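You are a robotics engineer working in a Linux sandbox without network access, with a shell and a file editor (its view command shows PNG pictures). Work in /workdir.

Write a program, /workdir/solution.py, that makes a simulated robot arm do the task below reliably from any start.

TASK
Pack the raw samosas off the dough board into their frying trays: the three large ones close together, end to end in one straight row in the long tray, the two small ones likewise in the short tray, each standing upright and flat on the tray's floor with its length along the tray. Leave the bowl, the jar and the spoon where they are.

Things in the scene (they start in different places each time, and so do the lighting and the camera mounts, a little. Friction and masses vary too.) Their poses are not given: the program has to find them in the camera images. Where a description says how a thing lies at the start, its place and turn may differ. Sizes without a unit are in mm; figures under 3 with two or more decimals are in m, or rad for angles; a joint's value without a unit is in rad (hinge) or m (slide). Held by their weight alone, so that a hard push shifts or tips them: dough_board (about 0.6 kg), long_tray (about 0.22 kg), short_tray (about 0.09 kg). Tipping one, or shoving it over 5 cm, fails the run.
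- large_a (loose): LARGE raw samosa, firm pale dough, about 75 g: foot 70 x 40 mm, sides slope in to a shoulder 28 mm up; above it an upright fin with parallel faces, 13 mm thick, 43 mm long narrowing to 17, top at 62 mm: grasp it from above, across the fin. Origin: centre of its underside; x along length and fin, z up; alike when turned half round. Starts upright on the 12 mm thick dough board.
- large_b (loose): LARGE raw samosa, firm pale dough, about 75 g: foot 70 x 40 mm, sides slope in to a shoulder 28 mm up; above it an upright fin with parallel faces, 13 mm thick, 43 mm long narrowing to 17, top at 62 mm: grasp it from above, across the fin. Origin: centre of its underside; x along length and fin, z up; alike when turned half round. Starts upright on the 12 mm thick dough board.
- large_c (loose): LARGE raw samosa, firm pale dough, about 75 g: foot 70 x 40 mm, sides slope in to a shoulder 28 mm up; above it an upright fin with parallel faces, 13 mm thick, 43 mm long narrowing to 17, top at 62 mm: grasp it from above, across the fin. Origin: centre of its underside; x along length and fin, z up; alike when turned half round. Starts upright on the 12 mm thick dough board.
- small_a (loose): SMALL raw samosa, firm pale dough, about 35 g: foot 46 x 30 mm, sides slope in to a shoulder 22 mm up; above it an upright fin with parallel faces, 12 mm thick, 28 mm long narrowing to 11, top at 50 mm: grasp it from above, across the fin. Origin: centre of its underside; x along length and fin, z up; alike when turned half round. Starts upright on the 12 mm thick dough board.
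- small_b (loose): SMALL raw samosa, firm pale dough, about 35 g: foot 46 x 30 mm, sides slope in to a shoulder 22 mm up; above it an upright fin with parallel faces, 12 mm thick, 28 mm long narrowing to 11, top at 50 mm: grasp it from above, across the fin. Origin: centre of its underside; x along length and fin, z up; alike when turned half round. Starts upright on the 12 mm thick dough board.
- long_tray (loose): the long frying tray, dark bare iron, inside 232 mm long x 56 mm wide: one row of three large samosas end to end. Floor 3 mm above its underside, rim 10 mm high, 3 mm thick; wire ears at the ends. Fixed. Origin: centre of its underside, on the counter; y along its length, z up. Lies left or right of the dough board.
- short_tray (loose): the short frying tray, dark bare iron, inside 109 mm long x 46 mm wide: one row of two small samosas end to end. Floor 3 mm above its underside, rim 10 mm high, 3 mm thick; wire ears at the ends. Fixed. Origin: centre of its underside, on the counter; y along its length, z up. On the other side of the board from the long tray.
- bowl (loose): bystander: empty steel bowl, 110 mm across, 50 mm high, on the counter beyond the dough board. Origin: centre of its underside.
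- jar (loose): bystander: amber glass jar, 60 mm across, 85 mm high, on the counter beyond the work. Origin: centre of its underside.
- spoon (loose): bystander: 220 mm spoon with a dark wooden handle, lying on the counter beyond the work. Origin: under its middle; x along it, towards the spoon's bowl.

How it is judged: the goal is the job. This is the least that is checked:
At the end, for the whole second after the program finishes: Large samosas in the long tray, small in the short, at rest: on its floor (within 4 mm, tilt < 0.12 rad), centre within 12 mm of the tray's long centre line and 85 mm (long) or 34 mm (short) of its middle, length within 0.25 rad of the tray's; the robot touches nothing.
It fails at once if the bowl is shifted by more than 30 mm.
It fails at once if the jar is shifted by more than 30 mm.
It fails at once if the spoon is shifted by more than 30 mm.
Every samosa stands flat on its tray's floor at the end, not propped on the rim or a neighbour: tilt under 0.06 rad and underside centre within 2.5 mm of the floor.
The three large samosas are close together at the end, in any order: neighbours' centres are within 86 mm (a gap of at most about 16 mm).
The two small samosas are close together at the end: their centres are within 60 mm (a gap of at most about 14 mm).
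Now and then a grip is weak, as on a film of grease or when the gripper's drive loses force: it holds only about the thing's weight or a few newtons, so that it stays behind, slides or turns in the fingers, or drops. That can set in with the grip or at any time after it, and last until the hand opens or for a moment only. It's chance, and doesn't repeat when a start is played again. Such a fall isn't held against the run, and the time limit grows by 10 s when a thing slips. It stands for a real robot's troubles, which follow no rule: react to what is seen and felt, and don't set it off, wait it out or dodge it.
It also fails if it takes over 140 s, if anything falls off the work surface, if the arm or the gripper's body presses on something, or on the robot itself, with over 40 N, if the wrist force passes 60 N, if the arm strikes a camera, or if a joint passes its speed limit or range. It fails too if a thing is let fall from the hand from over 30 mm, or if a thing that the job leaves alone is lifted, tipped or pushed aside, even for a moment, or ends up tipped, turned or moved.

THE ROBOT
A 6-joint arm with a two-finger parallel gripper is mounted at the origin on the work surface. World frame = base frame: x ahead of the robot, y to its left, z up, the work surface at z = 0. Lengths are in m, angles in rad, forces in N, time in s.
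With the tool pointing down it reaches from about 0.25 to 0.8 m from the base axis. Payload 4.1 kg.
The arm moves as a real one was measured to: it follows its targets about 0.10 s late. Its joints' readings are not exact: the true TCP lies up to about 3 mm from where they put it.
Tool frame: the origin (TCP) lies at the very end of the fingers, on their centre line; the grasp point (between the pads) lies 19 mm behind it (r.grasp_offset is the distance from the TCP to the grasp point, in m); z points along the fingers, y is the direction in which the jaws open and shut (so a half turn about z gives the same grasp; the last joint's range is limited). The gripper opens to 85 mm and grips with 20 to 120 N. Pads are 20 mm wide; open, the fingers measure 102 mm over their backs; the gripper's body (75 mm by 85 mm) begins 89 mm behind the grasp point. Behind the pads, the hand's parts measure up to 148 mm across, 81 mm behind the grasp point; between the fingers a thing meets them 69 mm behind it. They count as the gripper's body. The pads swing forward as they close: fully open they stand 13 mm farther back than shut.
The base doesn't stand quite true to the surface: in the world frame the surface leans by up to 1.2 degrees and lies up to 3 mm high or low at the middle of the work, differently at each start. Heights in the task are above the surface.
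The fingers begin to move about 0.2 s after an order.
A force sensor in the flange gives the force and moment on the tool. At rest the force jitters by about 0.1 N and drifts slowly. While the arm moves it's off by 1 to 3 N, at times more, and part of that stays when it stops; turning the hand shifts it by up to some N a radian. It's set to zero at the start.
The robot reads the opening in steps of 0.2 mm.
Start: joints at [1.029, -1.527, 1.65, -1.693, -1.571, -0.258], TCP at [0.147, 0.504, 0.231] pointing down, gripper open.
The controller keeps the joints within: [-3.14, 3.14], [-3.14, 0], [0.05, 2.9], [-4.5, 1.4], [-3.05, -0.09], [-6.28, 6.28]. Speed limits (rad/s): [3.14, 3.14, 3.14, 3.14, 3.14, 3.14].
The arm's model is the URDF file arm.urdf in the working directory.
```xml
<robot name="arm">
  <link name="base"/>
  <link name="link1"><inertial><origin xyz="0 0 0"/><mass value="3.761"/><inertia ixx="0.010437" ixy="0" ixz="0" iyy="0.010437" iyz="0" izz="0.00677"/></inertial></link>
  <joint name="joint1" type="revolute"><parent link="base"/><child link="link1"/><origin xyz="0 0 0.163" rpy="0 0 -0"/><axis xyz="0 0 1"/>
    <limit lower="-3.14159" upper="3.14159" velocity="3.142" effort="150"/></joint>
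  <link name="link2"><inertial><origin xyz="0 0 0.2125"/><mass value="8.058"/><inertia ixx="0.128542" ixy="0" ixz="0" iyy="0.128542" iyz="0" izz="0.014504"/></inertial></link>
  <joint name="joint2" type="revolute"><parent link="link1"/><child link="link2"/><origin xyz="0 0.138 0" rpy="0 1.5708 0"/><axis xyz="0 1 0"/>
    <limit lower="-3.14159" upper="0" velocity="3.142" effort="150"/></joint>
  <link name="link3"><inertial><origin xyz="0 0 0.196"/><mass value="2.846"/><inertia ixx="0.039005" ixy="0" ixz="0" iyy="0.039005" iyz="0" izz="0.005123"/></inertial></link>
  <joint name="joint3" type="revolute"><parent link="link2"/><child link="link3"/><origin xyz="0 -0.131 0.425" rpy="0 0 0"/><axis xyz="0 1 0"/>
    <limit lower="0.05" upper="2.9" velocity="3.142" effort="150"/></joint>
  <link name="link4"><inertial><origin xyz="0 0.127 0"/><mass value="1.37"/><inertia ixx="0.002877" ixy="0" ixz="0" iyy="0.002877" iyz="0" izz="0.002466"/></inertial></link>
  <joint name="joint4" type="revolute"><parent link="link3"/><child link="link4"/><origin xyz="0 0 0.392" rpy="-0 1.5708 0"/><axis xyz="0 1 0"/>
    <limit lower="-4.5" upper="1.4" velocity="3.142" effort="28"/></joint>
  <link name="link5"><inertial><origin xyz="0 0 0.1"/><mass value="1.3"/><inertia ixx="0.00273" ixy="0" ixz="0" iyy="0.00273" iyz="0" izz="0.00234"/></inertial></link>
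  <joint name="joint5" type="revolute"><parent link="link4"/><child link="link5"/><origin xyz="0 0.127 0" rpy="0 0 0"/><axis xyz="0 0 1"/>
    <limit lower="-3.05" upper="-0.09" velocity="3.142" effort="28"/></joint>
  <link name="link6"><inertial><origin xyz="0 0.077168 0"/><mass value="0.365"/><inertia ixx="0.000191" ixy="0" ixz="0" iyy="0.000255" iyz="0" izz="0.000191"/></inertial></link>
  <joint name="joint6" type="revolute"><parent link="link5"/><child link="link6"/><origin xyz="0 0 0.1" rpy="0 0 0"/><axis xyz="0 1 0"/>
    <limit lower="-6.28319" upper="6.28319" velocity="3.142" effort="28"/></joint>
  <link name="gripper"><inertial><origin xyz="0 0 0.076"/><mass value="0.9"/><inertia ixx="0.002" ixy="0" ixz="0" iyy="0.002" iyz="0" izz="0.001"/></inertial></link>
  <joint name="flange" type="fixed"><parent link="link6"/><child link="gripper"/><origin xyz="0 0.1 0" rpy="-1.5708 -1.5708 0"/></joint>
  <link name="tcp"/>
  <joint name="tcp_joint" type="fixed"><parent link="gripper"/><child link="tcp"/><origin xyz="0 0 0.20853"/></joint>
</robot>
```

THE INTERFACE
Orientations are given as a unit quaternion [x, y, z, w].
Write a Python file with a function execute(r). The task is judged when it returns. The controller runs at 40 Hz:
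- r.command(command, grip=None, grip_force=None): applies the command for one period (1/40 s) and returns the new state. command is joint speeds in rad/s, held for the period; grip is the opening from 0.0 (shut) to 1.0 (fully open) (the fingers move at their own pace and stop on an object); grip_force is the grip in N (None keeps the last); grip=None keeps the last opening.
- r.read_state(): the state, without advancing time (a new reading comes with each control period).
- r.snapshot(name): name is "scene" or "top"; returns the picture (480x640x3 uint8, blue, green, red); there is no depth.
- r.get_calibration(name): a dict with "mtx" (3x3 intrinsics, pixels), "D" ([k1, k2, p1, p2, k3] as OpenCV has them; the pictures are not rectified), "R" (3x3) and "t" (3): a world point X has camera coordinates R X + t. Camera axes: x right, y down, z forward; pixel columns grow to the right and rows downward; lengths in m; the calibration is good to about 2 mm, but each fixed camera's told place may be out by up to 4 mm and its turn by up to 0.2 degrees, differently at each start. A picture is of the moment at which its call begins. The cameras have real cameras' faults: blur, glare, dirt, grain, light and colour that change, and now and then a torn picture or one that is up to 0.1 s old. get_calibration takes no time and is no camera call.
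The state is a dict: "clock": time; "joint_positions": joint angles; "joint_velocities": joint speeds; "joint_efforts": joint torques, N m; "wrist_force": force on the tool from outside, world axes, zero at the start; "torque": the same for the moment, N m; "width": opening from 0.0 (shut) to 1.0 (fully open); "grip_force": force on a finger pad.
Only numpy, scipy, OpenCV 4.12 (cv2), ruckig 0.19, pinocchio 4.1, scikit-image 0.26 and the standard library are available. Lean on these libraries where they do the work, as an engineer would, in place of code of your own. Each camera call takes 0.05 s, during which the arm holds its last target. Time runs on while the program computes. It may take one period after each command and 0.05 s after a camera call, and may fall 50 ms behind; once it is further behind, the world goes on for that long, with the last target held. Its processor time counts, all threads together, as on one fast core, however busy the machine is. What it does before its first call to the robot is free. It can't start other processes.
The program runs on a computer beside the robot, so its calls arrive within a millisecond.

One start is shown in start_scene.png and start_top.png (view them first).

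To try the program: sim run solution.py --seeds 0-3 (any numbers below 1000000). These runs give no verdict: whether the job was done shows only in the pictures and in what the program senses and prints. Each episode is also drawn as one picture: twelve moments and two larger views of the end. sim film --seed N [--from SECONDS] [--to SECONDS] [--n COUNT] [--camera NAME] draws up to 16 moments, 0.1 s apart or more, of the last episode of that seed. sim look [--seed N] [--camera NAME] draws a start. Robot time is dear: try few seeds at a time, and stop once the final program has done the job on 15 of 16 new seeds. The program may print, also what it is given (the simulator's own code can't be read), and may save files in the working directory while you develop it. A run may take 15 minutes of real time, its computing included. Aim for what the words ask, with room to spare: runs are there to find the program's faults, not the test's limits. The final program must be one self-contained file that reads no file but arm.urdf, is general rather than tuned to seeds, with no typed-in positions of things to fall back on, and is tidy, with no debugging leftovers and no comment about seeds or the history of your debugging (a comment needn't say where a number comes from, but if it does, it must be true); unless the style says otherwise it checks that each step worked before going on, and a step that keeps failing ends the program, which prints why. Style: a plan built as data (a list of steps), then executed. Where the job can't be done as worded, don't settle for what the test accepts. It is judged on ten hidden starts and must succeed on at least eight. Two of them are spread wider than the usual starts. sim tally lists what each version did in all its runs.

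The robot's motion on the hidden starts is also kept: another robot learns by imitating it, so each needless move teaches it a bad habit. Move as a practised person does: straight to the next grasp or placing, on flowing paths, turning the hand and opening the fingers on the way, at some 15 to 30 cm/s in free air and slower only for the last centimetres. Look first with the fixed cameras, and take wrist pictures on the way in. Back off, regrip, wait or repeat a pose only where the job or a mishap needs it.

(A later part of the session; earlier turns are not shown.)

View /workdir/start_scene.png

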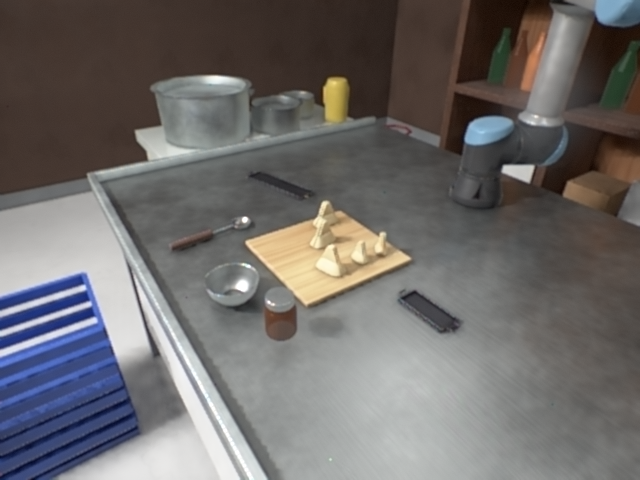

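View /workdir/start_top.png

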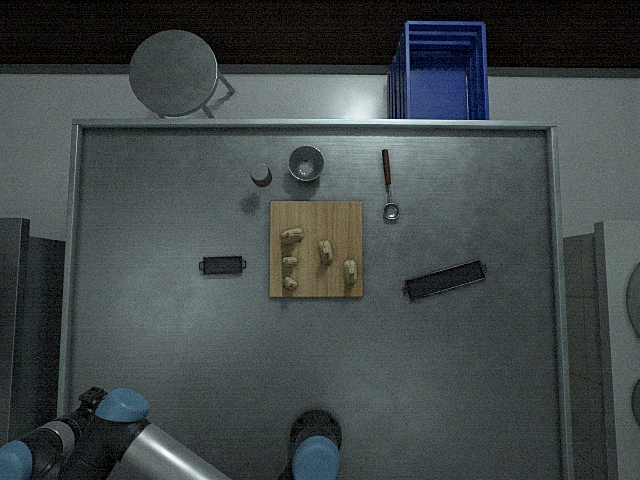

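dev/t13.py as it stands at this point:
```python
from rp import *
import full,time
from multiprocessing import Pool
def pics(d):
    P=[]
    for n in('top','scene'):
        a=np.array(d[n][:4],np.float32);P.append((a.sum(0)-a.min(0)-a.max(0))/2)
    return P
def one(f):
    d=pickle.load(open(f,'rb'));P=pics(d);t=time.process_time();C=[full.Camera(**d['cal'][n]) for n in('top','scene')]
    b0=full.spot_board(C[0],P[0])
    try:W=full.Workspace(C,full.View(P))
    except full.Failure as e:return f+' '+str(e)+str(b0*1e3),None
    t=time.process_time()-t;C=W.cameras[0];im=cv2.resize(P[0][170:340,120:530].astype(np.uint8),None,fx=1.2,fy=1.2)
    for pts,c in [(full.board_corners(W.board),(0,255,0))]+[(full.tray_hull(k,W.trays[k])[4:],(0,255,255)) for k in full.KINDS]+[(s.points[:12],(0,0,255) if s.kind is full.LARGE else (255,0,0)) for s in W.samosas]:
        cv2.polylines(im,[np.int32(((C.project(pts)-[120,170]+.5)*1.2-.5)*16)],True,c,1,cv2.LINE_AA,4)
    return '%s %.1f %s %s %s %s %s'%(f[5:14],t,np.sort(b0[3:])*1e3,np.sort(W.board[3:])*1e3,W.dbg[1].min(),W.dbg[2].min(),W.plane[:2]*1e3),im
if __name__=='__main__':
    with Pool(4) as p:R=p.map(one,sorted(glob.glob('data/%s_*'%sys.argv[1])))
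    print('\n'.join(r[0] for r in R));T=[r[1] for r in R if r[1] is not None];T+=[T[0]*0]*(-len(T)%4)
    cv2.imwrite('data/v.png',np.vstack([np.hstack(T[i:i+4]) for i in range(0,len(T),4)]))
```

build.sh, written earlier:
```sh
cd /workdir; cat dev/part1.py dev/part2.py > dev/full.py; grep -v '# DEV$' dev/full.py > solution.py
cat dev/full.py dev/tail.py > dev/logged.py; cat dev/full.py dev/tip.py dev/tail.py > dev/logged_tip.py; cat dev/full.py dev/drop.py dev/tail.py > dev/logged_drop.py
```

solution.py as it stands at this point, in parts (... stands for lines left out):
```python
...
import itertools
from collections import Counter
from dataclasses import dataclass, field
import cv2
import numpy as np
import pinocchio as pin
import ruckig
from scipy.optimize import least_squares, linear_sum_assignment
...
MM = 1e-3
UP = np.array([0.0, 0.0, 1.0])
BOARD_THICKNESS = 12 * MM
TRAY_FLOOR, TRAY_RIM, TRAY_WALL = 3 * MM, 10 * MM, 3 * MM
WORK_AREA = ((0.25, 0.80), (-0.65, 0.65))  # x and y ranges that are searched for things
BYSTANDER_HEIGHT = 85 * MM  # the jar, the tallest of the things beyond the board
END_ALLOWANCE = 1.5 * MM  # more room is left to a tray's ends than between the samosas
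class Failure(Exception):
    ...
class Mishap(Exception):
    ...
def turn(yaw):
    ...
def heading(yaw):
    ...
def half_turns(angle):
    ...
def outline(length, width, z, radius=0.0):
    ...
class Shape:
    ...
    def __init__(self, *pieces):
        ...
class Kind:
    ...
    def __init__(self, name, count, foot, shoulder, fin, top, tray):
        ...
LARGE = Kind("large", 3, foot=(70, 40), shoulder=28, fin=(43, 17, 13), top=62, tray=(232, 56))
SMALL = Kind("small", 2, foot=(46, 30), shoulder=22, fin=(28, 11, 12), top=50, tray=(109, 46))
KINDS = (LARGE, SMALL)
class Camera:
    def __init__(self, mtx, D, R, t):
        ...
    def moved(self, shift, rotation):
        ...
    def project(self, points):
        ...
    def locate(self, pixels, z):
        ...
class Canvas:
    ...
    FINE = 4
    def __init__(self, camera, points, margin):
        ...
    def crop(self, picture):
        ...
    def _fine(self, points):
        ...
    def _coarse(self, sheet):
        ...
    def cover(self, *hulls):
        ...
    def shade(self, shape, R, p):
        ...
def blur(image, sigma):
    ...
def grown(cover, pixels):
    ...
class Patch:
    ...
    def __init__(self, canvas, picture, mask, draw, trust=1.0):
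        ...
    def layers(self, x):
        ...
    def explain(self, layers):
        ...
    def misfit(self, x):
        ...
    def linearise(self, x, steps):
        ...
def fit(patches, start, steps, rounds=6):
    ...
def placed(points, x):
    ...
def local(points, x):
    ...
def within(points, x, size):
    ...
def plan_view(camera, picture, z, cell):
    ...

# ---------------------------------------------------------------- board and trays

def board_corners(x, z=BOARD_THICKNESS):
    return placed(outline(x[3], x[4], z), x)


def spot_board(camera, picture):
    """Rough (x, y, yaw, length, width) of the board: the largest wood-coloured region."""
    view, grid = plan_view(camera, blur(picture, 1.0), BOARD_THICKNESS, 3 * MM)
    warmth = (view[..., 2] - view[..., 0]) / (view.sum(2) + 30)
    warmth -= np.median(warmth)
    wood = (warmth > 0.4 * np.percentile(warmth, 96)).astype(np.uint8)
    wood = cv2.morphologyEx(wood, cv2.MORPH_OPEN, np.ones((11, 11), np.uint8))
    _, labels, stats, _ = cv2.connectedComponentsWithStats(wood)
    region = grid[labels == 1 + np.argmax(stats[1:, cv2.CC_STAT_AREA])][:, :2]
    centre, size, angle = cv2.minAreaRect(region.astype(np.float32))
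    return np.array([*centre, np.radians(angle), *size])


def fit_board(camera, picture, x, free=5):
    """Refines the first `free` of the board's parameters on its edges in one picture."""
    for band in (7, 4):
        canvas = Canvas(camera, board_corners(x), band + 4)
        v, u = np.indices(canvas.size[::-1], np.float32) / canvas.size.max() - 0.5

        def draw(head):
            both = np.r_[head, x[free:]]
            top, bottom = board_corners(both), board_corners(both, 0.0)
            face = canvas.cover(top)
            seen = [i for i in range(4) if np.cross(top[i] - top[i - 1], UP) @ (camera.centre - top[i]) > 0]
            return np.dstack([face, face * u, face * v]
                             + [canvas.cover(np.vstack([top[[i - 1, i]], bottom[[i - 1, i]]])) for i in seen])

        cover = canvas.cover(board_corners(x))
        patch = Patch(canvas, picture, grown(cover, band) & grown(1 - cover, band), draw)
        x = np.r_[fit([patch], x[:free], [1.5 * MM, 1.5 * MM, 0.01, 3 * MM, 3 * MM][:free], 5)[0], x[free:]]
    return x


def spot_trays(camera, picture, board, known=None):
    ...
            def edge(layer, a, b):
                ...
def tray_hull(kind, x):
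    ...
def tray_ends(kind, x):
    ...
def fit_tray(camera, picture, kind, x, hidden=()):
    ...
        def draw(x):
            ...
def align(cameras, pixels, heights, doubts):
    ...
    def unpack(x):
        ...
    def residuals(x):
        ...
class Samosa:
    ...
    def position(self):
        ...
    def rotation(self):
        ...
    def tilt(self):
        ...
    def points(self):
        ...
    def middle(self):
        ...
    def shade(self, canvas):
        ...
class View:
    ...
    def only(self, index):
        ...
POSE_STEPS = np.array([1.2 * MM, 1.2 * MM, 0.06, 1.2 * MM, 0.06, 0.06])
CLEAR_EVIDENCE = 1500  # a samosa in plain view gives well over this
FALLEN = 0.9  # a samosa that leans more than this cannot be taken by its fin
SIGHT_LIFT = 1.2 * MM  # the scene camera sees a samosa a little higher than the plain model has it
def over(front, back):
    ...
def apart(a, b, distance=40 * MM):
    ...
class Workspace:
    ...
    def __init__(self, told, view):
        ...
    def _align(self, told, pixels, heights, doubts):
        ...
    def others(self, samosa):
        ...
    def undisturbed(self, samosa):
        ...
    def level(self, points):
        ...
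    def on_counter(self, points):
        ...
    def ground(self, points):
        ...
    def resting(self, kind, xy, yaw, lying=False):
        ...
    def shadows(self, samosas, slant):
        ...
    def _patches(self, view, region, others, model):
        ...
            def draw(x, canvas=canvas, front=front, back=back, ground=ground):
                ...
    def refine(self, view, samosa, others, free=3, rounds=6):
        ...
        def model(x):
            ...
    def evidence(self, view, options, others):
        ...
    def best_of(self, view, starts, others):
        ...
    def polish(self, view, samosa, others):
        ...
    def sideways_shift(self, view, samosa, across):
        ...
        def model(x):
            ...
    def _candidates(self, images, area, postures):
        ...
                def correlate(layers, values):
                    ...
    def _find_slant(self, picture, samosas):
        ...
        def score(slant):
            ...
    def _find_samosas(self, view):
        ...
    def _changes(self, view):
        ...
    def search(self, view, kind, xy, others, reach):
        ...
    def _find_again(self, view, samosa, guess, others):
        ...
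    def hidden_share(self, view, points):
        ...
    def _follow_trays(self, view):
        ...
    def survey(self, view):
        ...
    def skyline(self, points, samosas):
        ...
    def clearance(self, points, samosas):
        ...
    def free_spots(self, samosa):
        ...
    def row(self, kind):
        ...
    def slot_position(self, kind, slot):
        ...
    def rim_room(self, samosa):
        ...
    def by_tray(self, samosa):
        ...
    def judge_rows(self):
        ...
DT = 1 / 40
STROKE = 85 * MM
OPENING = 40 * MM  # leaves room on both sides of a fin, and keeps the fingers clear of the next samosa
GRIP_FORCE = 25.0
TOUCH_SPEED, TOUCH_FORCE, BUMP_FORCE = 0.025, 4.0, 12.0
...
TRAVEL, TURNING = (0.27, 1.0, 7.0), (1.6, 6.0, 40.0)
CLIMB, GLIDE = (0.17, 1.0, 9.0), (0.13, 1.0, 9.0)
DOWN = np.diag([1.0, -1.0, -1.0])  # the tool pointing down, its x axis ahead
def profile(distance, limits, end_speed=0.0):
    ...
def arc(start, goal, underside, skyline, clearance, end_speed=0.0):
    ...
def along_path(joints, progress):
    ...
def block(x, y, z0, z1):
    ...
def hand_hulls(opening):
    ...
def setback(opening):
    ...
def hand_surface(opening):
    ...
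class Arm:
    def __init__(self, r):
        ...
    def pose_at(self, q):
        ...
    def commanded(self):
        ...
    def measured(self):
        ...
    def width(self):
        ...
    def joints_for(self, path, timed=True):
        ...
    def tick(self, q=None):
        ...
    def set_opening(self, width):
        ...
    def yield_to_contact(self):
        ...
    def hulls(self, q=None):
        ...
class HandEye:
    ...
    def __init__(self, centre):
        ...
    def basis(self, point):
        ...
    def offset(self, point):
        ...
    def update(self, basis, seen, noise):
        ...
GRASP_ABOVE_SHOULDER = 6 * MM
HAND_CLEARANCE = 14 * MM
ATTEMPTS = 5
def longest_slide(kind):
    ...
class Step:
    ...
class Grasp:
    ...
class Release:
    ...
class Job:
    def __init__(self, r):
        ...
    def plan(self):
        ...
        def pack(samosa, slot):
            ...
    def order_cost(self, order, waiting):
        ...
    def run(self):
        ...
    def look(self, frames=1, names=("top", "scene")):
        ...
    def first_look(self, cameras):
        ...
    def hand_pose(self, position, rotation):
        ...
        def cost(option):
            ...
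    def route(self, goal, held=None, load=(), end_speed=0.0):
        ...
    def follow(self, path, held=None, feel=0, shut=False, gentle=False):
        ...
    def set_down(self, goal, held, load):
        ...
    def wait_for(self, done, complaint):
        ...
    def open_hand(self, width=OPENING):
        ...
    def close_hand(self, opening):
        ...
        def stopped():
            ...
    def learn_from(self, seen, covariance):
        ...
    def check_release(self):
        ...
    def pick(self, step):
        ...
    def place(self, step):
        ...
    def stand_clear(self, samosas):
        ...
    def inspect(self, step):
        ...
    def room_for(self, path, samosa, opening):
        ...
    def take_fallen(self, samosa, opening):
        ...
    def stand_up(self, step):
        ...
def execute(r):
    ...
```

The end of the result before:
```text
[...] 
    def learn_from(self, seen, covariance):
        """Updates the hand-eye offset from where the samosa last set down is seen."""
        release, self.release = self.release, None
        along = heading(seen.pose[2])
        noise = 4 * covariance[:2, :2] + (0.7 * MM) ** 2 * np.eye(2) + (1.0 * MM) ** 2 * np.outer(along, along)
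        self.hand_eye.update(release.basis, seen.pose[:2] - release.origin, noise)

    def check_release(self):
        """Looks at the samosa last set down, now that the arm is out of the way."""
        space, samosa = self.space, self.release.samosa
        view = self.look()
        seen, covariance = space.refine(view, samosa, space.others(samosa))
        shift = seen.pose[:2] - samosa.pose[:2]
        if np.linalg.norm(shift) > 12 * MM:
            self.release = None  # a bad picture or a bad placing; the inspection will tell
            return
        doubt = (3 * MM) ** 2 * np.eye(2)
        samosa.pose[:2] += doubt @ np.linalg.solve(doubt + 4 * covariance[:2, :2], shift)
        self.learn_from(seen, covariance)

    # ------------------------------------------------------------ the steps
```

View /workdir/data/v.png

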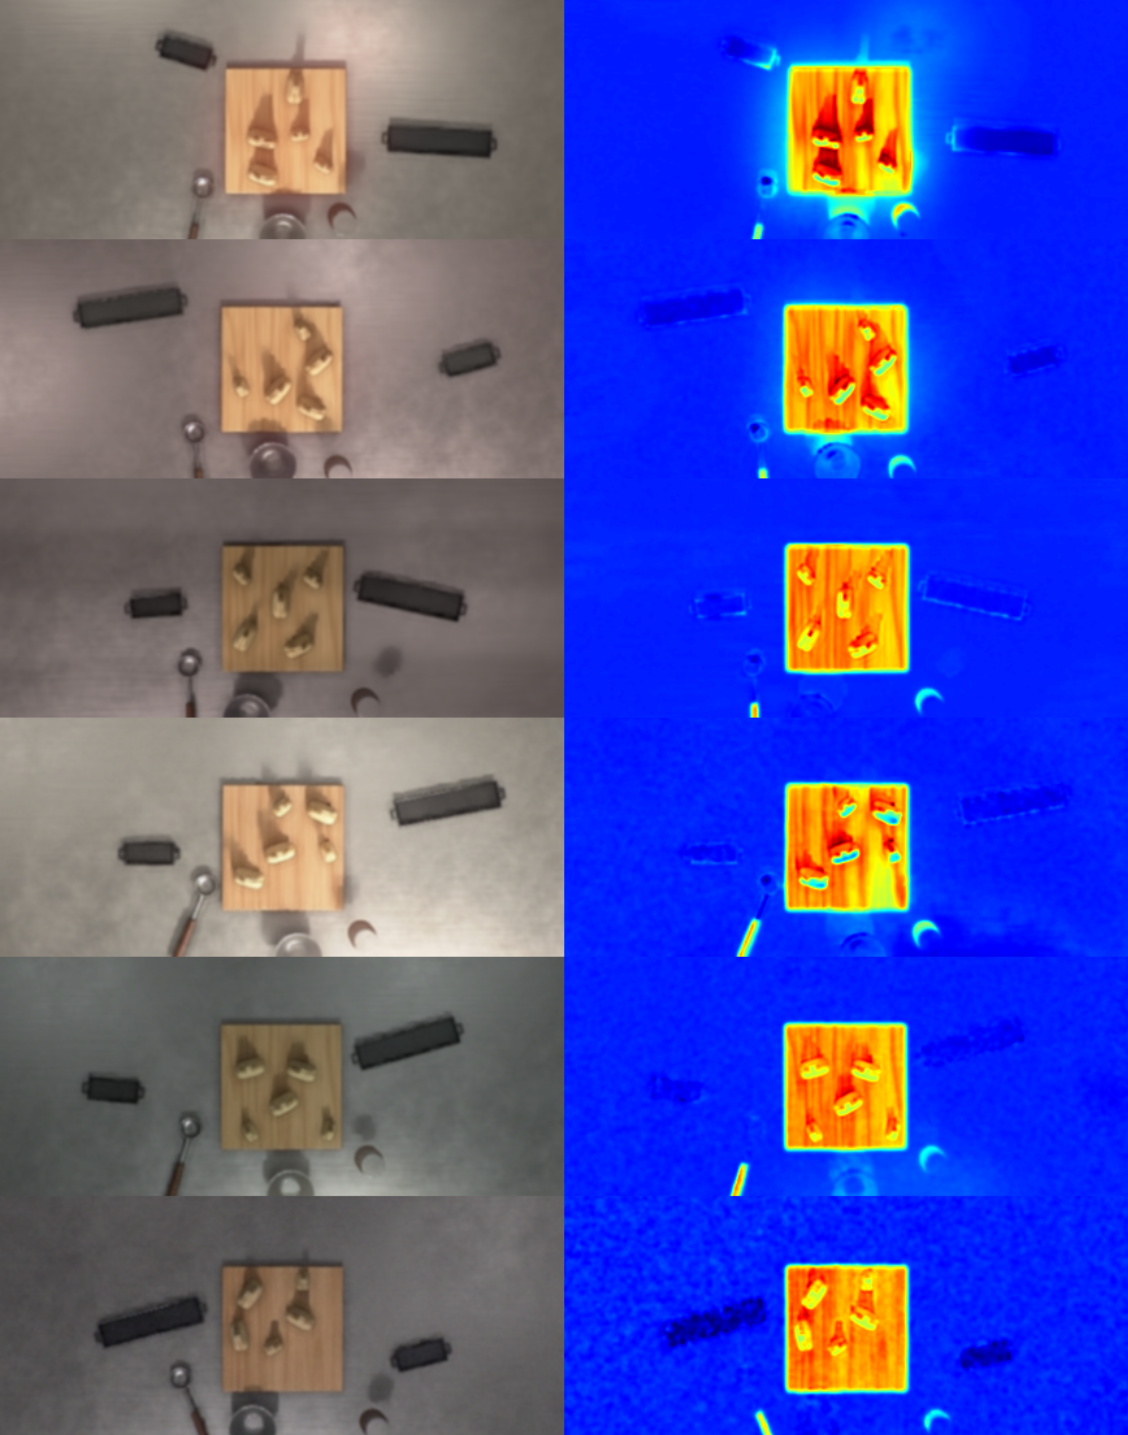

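```bash
cd /workdir && python - <<'E'
s=open('dev/part1.py').read()
a=s.index('def spot_board'); b=s.index('def fit_board')
new='''def spot_board(camera, picture):
    """Rough (x, y, yaw, length, width) of the board. The largest wood-coloured region may include the
    board's glow, so the sides are then put where the colour changes most sharply."""
    cell = 3 * MM
    view, grid = plan_view(camera, blur(picture, 1.0), BOARD_THICKNESS, cell)
    warmth = (view[..., 2] - view[..., 0]) / (view.sum(2) + 30)
    warmth -= np.median(warmth)
    wood = (warmth > 0.5 * np.percentile(warmth, 96)).astype(np.uint8)
    wood = cv2.morphologyEx(wood, cv2.MORPH_OPEN, np.ones((11, 11), np.uint8))
    _, labels, stats, _ = cv2.connectedComponentsWithStats(wood)
    region = grid[labels == 1 + np.argmax(stats[1:, cv2.CC_STAT_AREA])][:, :2]
    centre, size, angle = cv2.minAreaRect(region.astype(np.float32))
    outward, sideways = np.arange(0.25, 0.7, 0.008) * min(size), np.linspace(-0.35, 0.35, 25) * min(size)

    def side(direction):
        spots = centre + outward[:, None, None] * heading(direction) + np.outer(sideways, heading(direction + np.pi / 2))
        cells = ((spots - grid[0, 0, :2]) / cell)[..., ::-1].astype(np.float32)
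        fall = np.median(-np.gradient(cv2.remap(warmth, cells, None, cv2.INTER_LINEAR), axis=0), 1)
        return fall.max(), outward[np.argmax(fall)]

    options = {yaw: np.array([side(yaw + k * np.pi / 2) for k in range(4)])
               for yaw in np.radians(angle) + np.linspace(-0.2, 0.2, 21)}
    yaw = max(options, key=lambda yaw: options[yaw][:, 0].sum())
    ahead, behind = options[yaw][:, 1].reshape(2, 2)
    return np.r_[centre + turn(yaw)[:2, :2] @ (ahead - behind) / 2, yaw, ahead + behind]


'''
open('dev/part1.py','w').write(s[:a]+new+s[b:])
E
sh dev/build.sh; awk 'length>120' solution.py; export OMP_NUM_THREADS=1; python dev/t13.py g; python dev/t13.py h
```

View /workdir/data/v.png

```bash
cd /workdir && cat dev/part2.py | sed -n '420,$p'
```

```text
        spots = centre + outward[:, None, None] * heading(direction) + np.outer(sideways, heading(direction + np.pi / 2))
g_1799221 1.9 [283.1 294.4] [278.7 288.8] 2664.0 1696.0 [ 3.2 13.8]
g_1799221 2.1 [284.6 293.5] [278.1 287.1] 2661.0 636.0 [-11.5   3.6]
g_1799221 2.0 [283.1 294.4] [278.  288.1] 3341.0 1606.0 [4.2 0.8]
g_1799221 2.0 [280.9 294.4] [278.1 287.5] 3700.0 2092.0 [ 1.2 12.8]
g_1799221 1.9 [285.4 296.7] [278.3 288.5] 3246.0 1524.0 [-4.2 12.4]
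g_1799221 1.8 [283.1 294.4] [278. 288.] 3223.0 1189.0 [-4.5  0.5]
g_1799221 2.0 [284.6 295.7] [279.  288.1] 3250.0 2657.0 [-2.3  2.4]
g_1799221 1.9 [284.6 295.7] [278.4 288.1] 4043.0 759.0 [ 7.2 -3.9]
g_1799221 2.0 [283.1 296.7] [278.4 288.2] 3141.0 1709.0 [6.5 9.3]
g_1799221 1.9 [282.3 293.5] [278.4 287.6] 3057.0 1281.0 [-3.  -0.1]
g_1799221 1.9 [284.6 295.7] [278.  288.5] 2956.0 1609.0 [-6.3  7.3]
g_1799221 1.9 [282.3 289. ] [277.7 286.8] 3233.0 716.0 [ 6.5 -6.1]
g_1799221 1.8 [280.1 293.5] [277.7 287.8] 2453.0 1732.0 [ 11.  -10.1]
g_1799221 1.8 [282.3 293.5] [278.3 288.4] 3243.0 1255.0 [-2.6  3.7]
g_1799221 2.1 [282.3 295.7] [278.2 288.4] 2961.0 1931.0 [-2.6 -4.6]
g_1799221 2.1 [281.5 292.6] [277.1 286.9] 2724.0 1134.0 [ 5.2 18.4]
g_1799221 2.0 [286.8 295.7] [278.1 288.3] 3021.0 1367.0 [ 5.6 -4.5]
g_1799221 2.0 [283.1 294.4] [278.2 288.4] 3305.0 977.0 [3.9 4.1]
g_1799221 2.1 [282.3 295.7] [277.9 288.3] 3124.0 1851.0 [14.1 -0. ]
g_1799221 1.9 [282.3 291.3] [277.4 287.2] 2803.0 1204.0 [8.7 7.8]
g_1799221 1.9 [282.3 295.7] [278.1 289.3] 2488.0 1268.0 [ 10.1 -14.6]
g_1799221 1.9 [284.6 295.7] [278.7 288.6] 3343.0 1199.0 [-8.4 -3.6]
g_1799221 2.7 [284.6 298. ] [277.4 286.4] 1316.0 1254.0 [ 1.5 -4.7]
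g_1799221 1.8 [283.1 294.4] [278.6 288.6] 2839.0 1158.0 [0.8 0.8]
h_-0.0003 1.9 [284.6 295.7] [277.8 288.1] 3392.0 1437.0 [6.7 7.2]
h_-0.0004 2.0 [285.4 287.6] [278.1 285.9] 3655.0 916.0 [ -0.2 -17.1]
h_-0.0016 2.0 [282.3 293.5] [277.6 288. ] 2967.0 1442.0 [ 2.7 -1.5]
h_-0.0018 2.9 [286.8 300.7] [276.8 287.3] 2323.0 -421.0 [6.3 4.2]
h_-0.0029 1.9 [286.8 295.7] [277.9 288.1] 3118.0 1269.0 [5.5 4.9]
h_-0.0041 1.9 [285.4 298.9] [278.5 288.8] 2729.0 2047.0 [ 1.2 -1. ]
h_-0.0045 2.0 [285.4 296.7] [278.8 288.2] 3792.0 1588.0 [-3.   2.8]
h_-0.0048 2.1 [284.6 293.5] [277.4 287.4] 1866.0 693.0 [ 3.9 -4.8]
h_-0.0079 1.8 [282.3 295.7] [277.6 287.3] 2443.0 827.0 [-6.2 -4.4]
h_-0.0085 1.9 [286.1 295.3] [277.8 287.9] 2468.0 1097.0 [-2.9 10.7]
h_-0.0086 2.5 [284.6 295.7] [278.5 288.9] 1799.0 1075.0 [ 7.  -2.8]
h_-0.0091 2.2 [282.3 295.7] [277.8 287.7] 2255.0 431.0 [ -1.  -12.5]
h_-0.0115 1.8 [287.6 296.7] [279.8 288.8] 3453.0 1464.0 [10.1 12.6]
h_-0.0119 1.9 [284.6 293.5] [278.5 288.4] 3238.0 1134.0 [-5.3 13.1]
h_-0.0127 2.0 [281.5 294.8] [277.5 287.6] 3588.0 1849.0 [-8.4 -7.4]
h_-0.0138 1.9 [285.4 294.4] [277.8 287.9] 2909.0 1729.0 [4.6 0.8]
h_-0.0165 2.0 [282.3 293.5] [277.1 287.4] 1927.0 553.0 [4.2 5.9]
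h_-0.0169 1.9 [279.3 292.6] [277.3 287.9] 2799.0 1815.0 [-6.3  3.8]
h_-0.0190 1.9 [282.3 295.7] [278.2 288.1] 3410.0 1481.0 [ 7.  -6.7]
h_-0.0196 1.8 [281.5 294.8] [277.8 287.9] 3425.0 1753.0 [-2.8 11.5]
h_-0.0197 1.9 [284.6 295.7] [278.3 288.5] 3182.0 803.0 [-1.5 -8.2]
h_-0.0201 1.8 [281.5 292.6] [276.4 286.1] 3594.0 1633.0 [-10.7   1.6]
h_-0.0218 2.1 [282.3 293.5] [278.2 288.6] 2156.0 454.0 [-7.9 -1.9]
h_-0.0218 2.0 [280.1 293.5] [278.1 288.2] 3040.0 2172.0 [ 3.1 12.1]
h_-0.0226 2.0 [286.8 295.7] [277.1 287.6] 3652.0 358.0 [-6.2  0.1]
h_-0.0230 2.0 [282.3 295.7] [277.5 288.6] 2659.0 776.0 [6.3 5.8]
h_-0.0233 3.2 [280.9 294.4] [277.5 287.5] 1808.0 805.0 [5.3 7.7]
h_-0.0238 1.7 [284.6 293.5] [277.6 287.2] 3014.0 1055.0 [-6.2  2.2]
h_-0.0239 1.9 [283.7 292.6] [277.4 287.2] 2468.0 845.0 [ 8.7 -5.3]
h_-0.0254 2.1 [283.1 296.7] [277.5 287.8] 1696.0 247.0 [10.5 -9. ]
h_-0.0269 2.3 [284.6 295.7] [278.1 287.7] 2044.0 1129.0 [-7.5  9.3]
h_-0.0377 1.8 [283.7 292.6] [276.1 286.9] 3471.0 1748.0 [ -7.1 -11.6]
h_-0.0386 1.8 [282.3 293.5] [279.4 289. ] 3219.0 1327.0 [ 4.6 -0.8]
h_-0.0430 3.0 [287.6 296.7] [277.7 286.8] 1482.0 394.0 [ 5.7 -2. ]
h_0.00364 1.7 [282.3 293.5] [279.  288.3] 2761.0 999.0 [ 3.1 10.4]
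h_0.00393 1.7 [284.6 293.5] [277.8 287.5] 2739.0 1438.0 [ 1.9 -4.9]
h_0.00412 1.7 [286.8 298. ] [279.2 288.4] 3979.0 1843.0 [ 4.5 -6.3]
h_0.00478 1.8 [282.3 293.5] [277.9 287.8] 2653.0 831.0 [-9.   0.1]
h_0.00524 1.8 [282.3 298. ] [278.5 288.7] 2995.0 1239.0 [ -2.4 -11.2]
h_0.00900 1.8 [284.6 295.7] [277.6 287.8] 2910.0 1249.0 [-4.3 -6.3]
h_0.01057 1.7 [285.4 296.7] [278.5 288.9] 3789.0 1632.0 [12.4 -6.4]
h_0.01132 1.7 [279.3 290.4] [277.  286.8] 2835.0 1565.0 [  0.2 -13.8]
h_0.01473 1.9 [279.3 292.6] [276.2 286.9] 3118.0 1751.0 [ 7.5 -4.6]
h_0.01571 1.7 [279.3 292.6] [276.8 286.6] 3218.0 1339.0 [-0.1  5.5]
h_0.01581 1.8 [281.5 292.6] [277.1 287.6] 2303.0 1344.0 [ 3.4 13.6]
h_0.01596 2.1 [284.6 295.7] [278.2 287.8] 2010.0 406.0 [-0.7  0.3]
h_0.01962 1.6 [282.3 293.5] [277.8 287.5] 2507.0 939.0 [-9.9 -1.5]
h_0.03014 1.7 [282.3 295.7] [277.5 287.7] 3714.0 1734.0 [-4.1  3.7]
```

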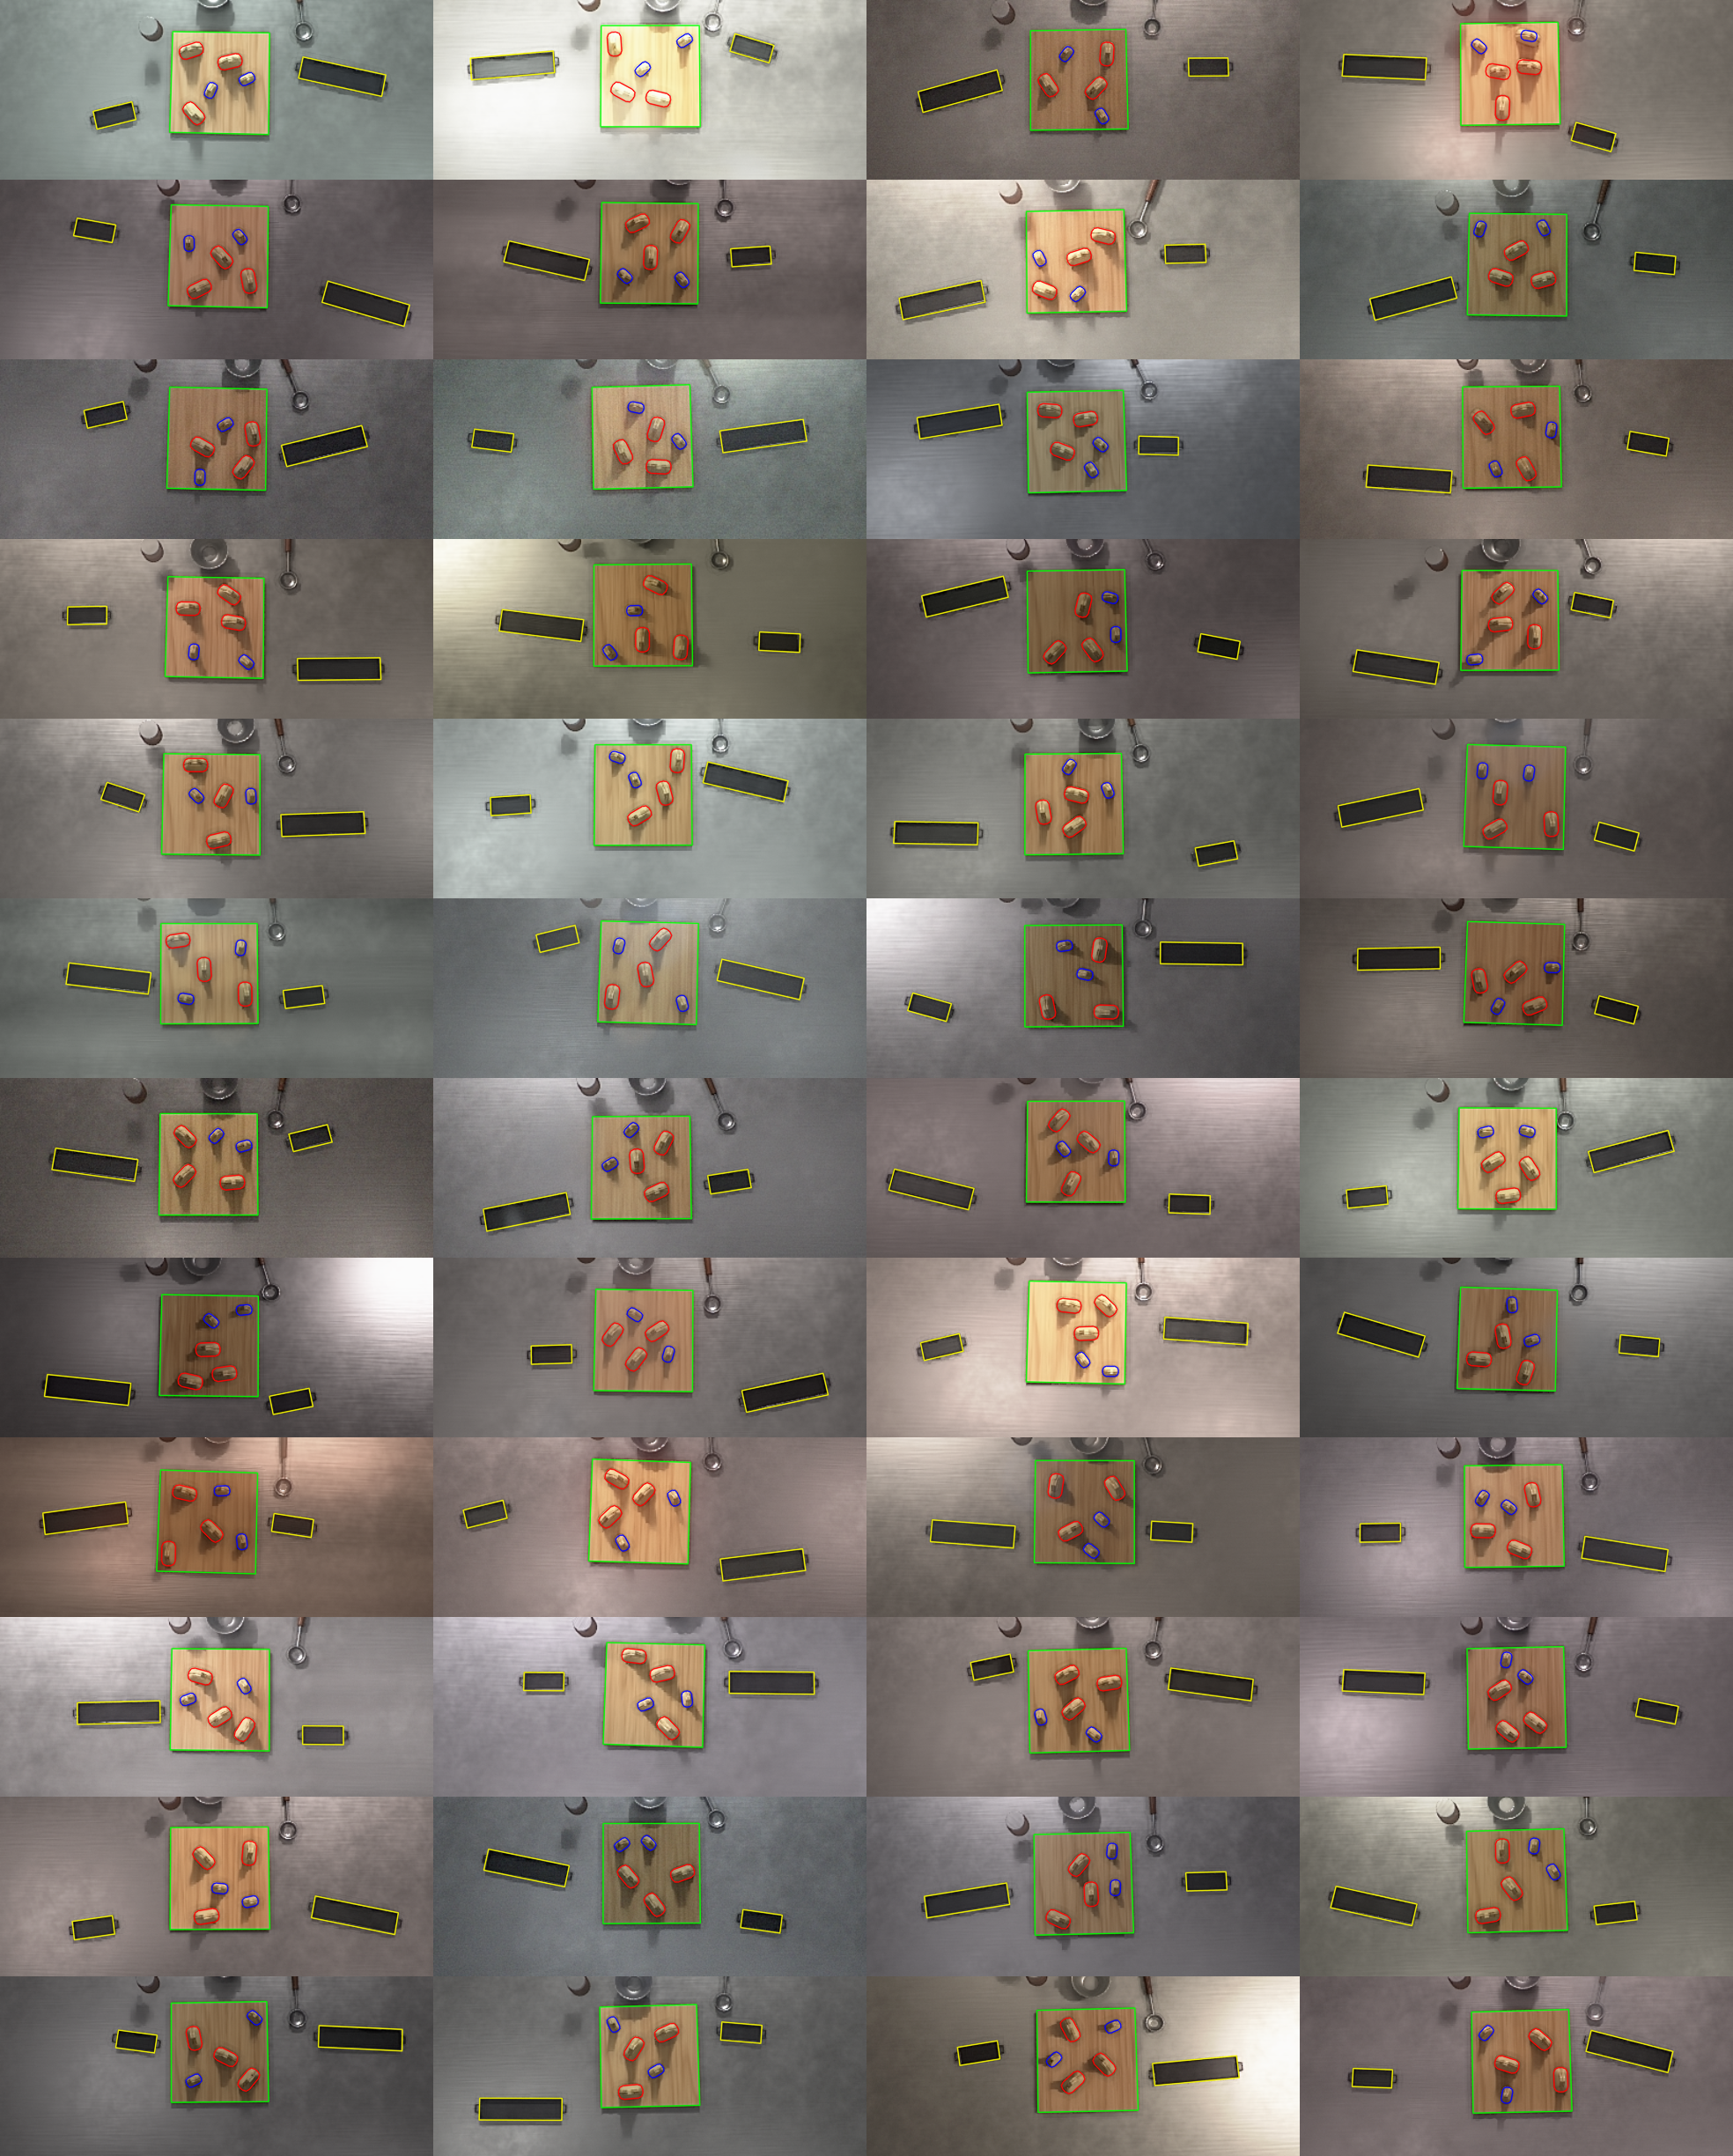

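```text

    def pick(self, step):
        """Grasps a samosa across its fin."""
        samosa, arm, kind = step.samosa, self.arm, step.samosa.kind
        height = kind.shoulder + GRASP_ABOVE_SHOULDER
        fin = samosa.position + samosa.rotation[:, 2] * height
        goal = self.hand_pose(fin - self.hand_eye.offset(fin), samosa.rotation @ DOWN)
        arm.set_opening(OPENING)
        if self.follow(self.route(goal), shut=True, gentle=not self.space.undisturbed(samosa)):
            samosa.astray = True
            self.open_hand()
            raise Mishap(f"the fingers struck something on the way to a {kind.name} samosa")
        if self.release:
            self.check_release()
        self.close_hand(OPENING)
        width = arm.width
        if not -4 * MM < width - kind.fin_thickness < 3 * MM:
            samosa.astray = True
            self.open_hand()
            raise Mishap(f"the fingers closed to {width / MM:.0f} mm, not on a {kind.name} samosa's fin")
        tool = arm.measured
        along, across = tool.rotation[:, 0], tool.rotation[:2, 1]
        slid = self.space.sideways_shift(self.look(names=["scene"]), samosa, across)
        if slid:
            shift, variance = slid
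            self.hand_eye.update(across[None] @ self.hand_eye.basis(fin), shift + across @ (fin - tool.translation)[:2],
                                 variance + (1.3 * MM) ** 2)
        self.grasp = Grasp(along @ (fin - tool.translation), along[:2] @ self.hand_eye.basis(fin), height)

    def place(self, step):
        """Sets the held samosa down in its slot."""
        samosa, space, kind = step.samosa, self.space, step.samosa.kind
        grasp, tray = self.grasp, space.trays[kind]
        spot = placed(np.array([space.slot_position(kind, step.slot)[0], 0.0, 0.0]), tray)
        floor = space.level(spot) + TRAY_FLOOR
        # An error in the counter's lean makes one tray higher than expected and the other lower.
        error = self.floor_error.get(kind, -0.7 * sum(self.floor_error.values()))
        goal = self.hand_pose([*spot[:2], floor + grasp.height + error], turn(tray[2]) @ DOWN)
        along = goal.rotation[:2, 0]
        basis = self.hand_eye.basis(spot) - np.outer(along, grasp.basis)
        goal.translation[:2] -= grasp.along * along + basis @ self.hand_eye.terms
        foot = outline(kind.length, kind.width, grasp.height, 0.35 * kind.width)
        touched = self.set_down(goal, samosa, [foot, (foot + np.roll(foot, 1, 0)) / 2, foot * [0.4, 0.4, 1]])
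        tool = self.arm.measured.translation
        self.open_hand()
        early = tool[2] - goal.translation[2]
        felt = error + early if touched and not self.weak_grip else None
        self.release = Release(samosa, tool[:2] + grasp.along * along, basis, felt)
        samosa.pose = np.array([*(self.release.origin + basis @ self.hand_eye.terms), tray[2], floor, 0.0, 0.0])
        if not touched or early > 4.5 * MM:
            samosa.astray = True
            raise Mishap(f"a {kind.name} samosa " + (f"touched down {early / MM:.0f} mm early" if touched
                                                     else "did not touch the tray's floor"))
        if felt is not None:
            self.floor_error[kind] = felt
        samosa.slot = step.slot

    def stand_clear(self, samosas):
        """Lifts the hand to the nearest place from which the arm does not hide the samosas from the top camera."""
        arm, camera = self.arm, self.space.cameras[0]
        now = arm.commanded
        upright = turn(np.arctan2(now.rotation[1, 1], now.rotation[0, 1]) + np.pi / 2) @ DOWN
        marks = np.vstack([s.middle + outline(*[(140 if s.astray else 60) * MM] * 2, 0.0) for s in samosas])
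        canvas = Canvas(camera, marks, 4)
        u, v = np.clip(camera.project(marks) - canvas.corner, 0, canvas.size - 1).astype(int).T
        moves = sorted(itertools.product((0.0, -0.06, -0.12, -0.18, -0.24), (0.0, -0.08, 0.08, -0.16, 0.16, 0.24)),
                       key=np.linalg.norm)
        goals = [pin.SE3(upright, np.r_[now.translation[:2] + move, max(now.translation[2], 0.13)]) for move in moves]
        best = np.inf, None
        for goal in goals:
            if goal.translation[0] < 0.15 or not 0.34 < np.linalg.norm(goal.translation[:2]) < 0.72:
                continue
            joints = arm.joints_for([pin.SE3.Interpolate(now, goal, s) for s in (0.3, 0.7, 1.0)], timed=False)
            hidden = np.inf if joints is None else (canvas.cover(*arm.hulls(joints[-1]))[v, u] > 0.5).sum()
            if hidden < best[0] and arm.joints_for(path := self.route(goal)) is not None:
                best = hidden, path
                if hidden == 0:
                    break
        if best[1] is None:
            raise Failure("the arm finds no place from which to look")
        if self.follow(best[1]):
            print("The hand touched something while standing clear.")

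    def inspect(self, step):
        """Finds every samosa again and decides which of them stand as they should."""
        space, arm = self.space, self.arm
        arm.set_opening(max(OPENING, arm.grip * STROKE))
        tool = arm.commanded.translation
        nearby = [s for s in space.samosas if s.astray or np.linalg.norm(s.pose[:2] - tool[:2]) < 0.09]
        if nearby:
            self.stand_clear(nearby)
        for _ in range(4):
            arm.tick()
        view = self.look(3)
        covariances = space.survey(view)
        space.judge_rows()
        if self.release:
            samosa, felt = self.release.samosa, self.release.floor_error
            if samosa.slot is not None and felt is not None and abs(felt) < 7 * MM:
                self.floor_error[samosa.kind] = felt
            if samosa in covariances and samosa.tilt < 0.3 and not self.weak_grip:
                self.learn_from(samosa, covariances[samosa])
            self.release = None

    def room_for(self, path, samosa, opening):
        """How well the hand and the wrist clear other things at the end of a path; -inf if it cannot be followed."""
        joints = self.arm.joints_for(path)
        if joints is None or joints[:, 2].max() > 2.55:  # a folded elbow brings the wrist against the arm
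            return -np.inf
        hand = hand_surface(opening) @ path[-1].rotation.T + path[-1].translation
        wrist = np.vstack(self.arm.hulls(joints[-1])[-3:])
        room = self.space.clearance(np.vstack([hand, wrist]), self.space.others(samosa))
        return min(room, (wrist[:, 2] - self.space.level(wrist)).min() - 30 * MM)

    def take_fallen(self, samosa, opening):
        """Grasps a fallen samosa by the ends of its foot, the hand leaning over its fin. Gives the lean."""
        arm, kind = self.arm, samosa.kind
        axis = samosa.rotation[:, 2]
        hem = samosa.position + 3 * MM * axis
        arm.set_opening(opening)
        options = []
        for lean in np.radians([45, 35, 25, 12]):
            rotation = turn(np.arctan2(axis[1], axis[0])) @ pin.exp3(np.array([0, lean, 0])) @ DOWN
            headroom = hem[2] - self.space.ground(hem) - 4 * MM - 11 * MM * np.sin(lean)
            depth = min(8 * MM, headroom / np.cos(lean)) + setback(kind.length)
            path = self.route(self.hand_pose(hem - self.hand_eye.offset(hem) + depth * rotation[:, 2], rotation))
            options.append((min(self.room_for(path, samosa, opening), 0.0), lean, path))
        room, lean, path = max(options, key=lambda option: option[:2])
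        if room == -np.inf:
            raise Failure(f"a fallen {kind.name} samosa is out of reach")
        samosa.astray = True
        if self.follow(path, shut=True, gentle=True):
            self.open_hand(opening)
            raise Mishap(f"the hand struck something on the way to a fallen {kind.name} samosa")
        self.close_hand(opening)
        if arm.width < 0.75 * kind.length:
            self.open_hand(opening)
            raise Mishap(f"the fingers missed a fallen {kind.name} samosa")
        return lean

    def stand_up(self, step):
        """Takes a fallen samosa, swings the hand over to lean the other way, and sets it on its foot."""
        samosa, arm, space, kind = step.samosa, self.arm, self.space, step.samosa.kind
        opening = min(kind.length + 24 * MM, STROKE)
        lean = self.take_fallen(samosa, opening)
        tool, hinge = arm.commanded, np.cross(samosa.rotation[:, 2], UP)
        load = (samosa.points - tool.translation - self.hand_eye.offset(samosa.pose)) @ tool.rotation
        swing = pin.exp3(hinge / np.linalg.norm(hinge) * min(samosa.tilt, lean + np.radians(42)))
        spins = np.radians([0, 45, -45, 90, -90, 135, -135])
        for spot, spin in itertools.product(space.free_spots(samosa)[:12], spins):
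            rotation = turn(spin) @ swing @ tool.rotation
            lowest = (np.vstack([load, hand_surface(arm.width)]) @ rotation[2]).min()
            goal = pin.SE3(rotation, spot - lowest * UP)
            if self.room_for(self.route(goal, samosa, [load]), samosa, opening) > 5 * MM:
                break
        else:
            self.open_hand(opening)
            raise Failure(f"there is no room to stand a fallen {kind.name} samosa up")
        self.set_down(goal, samosa, [load])
        self.open_hand(opening)
        samosa.pose = space.resting(kind, spot, samosa.pose[2] + spin).pose
        for _ in range(8):  # it rocks onto its foot
            arm.tick()


def execute(r):
    try:
        Job(r).run()
        print("All five samosas stand in their trays.")
    except Failure as failure:
        print(f"Stopped: {failure}.")
```

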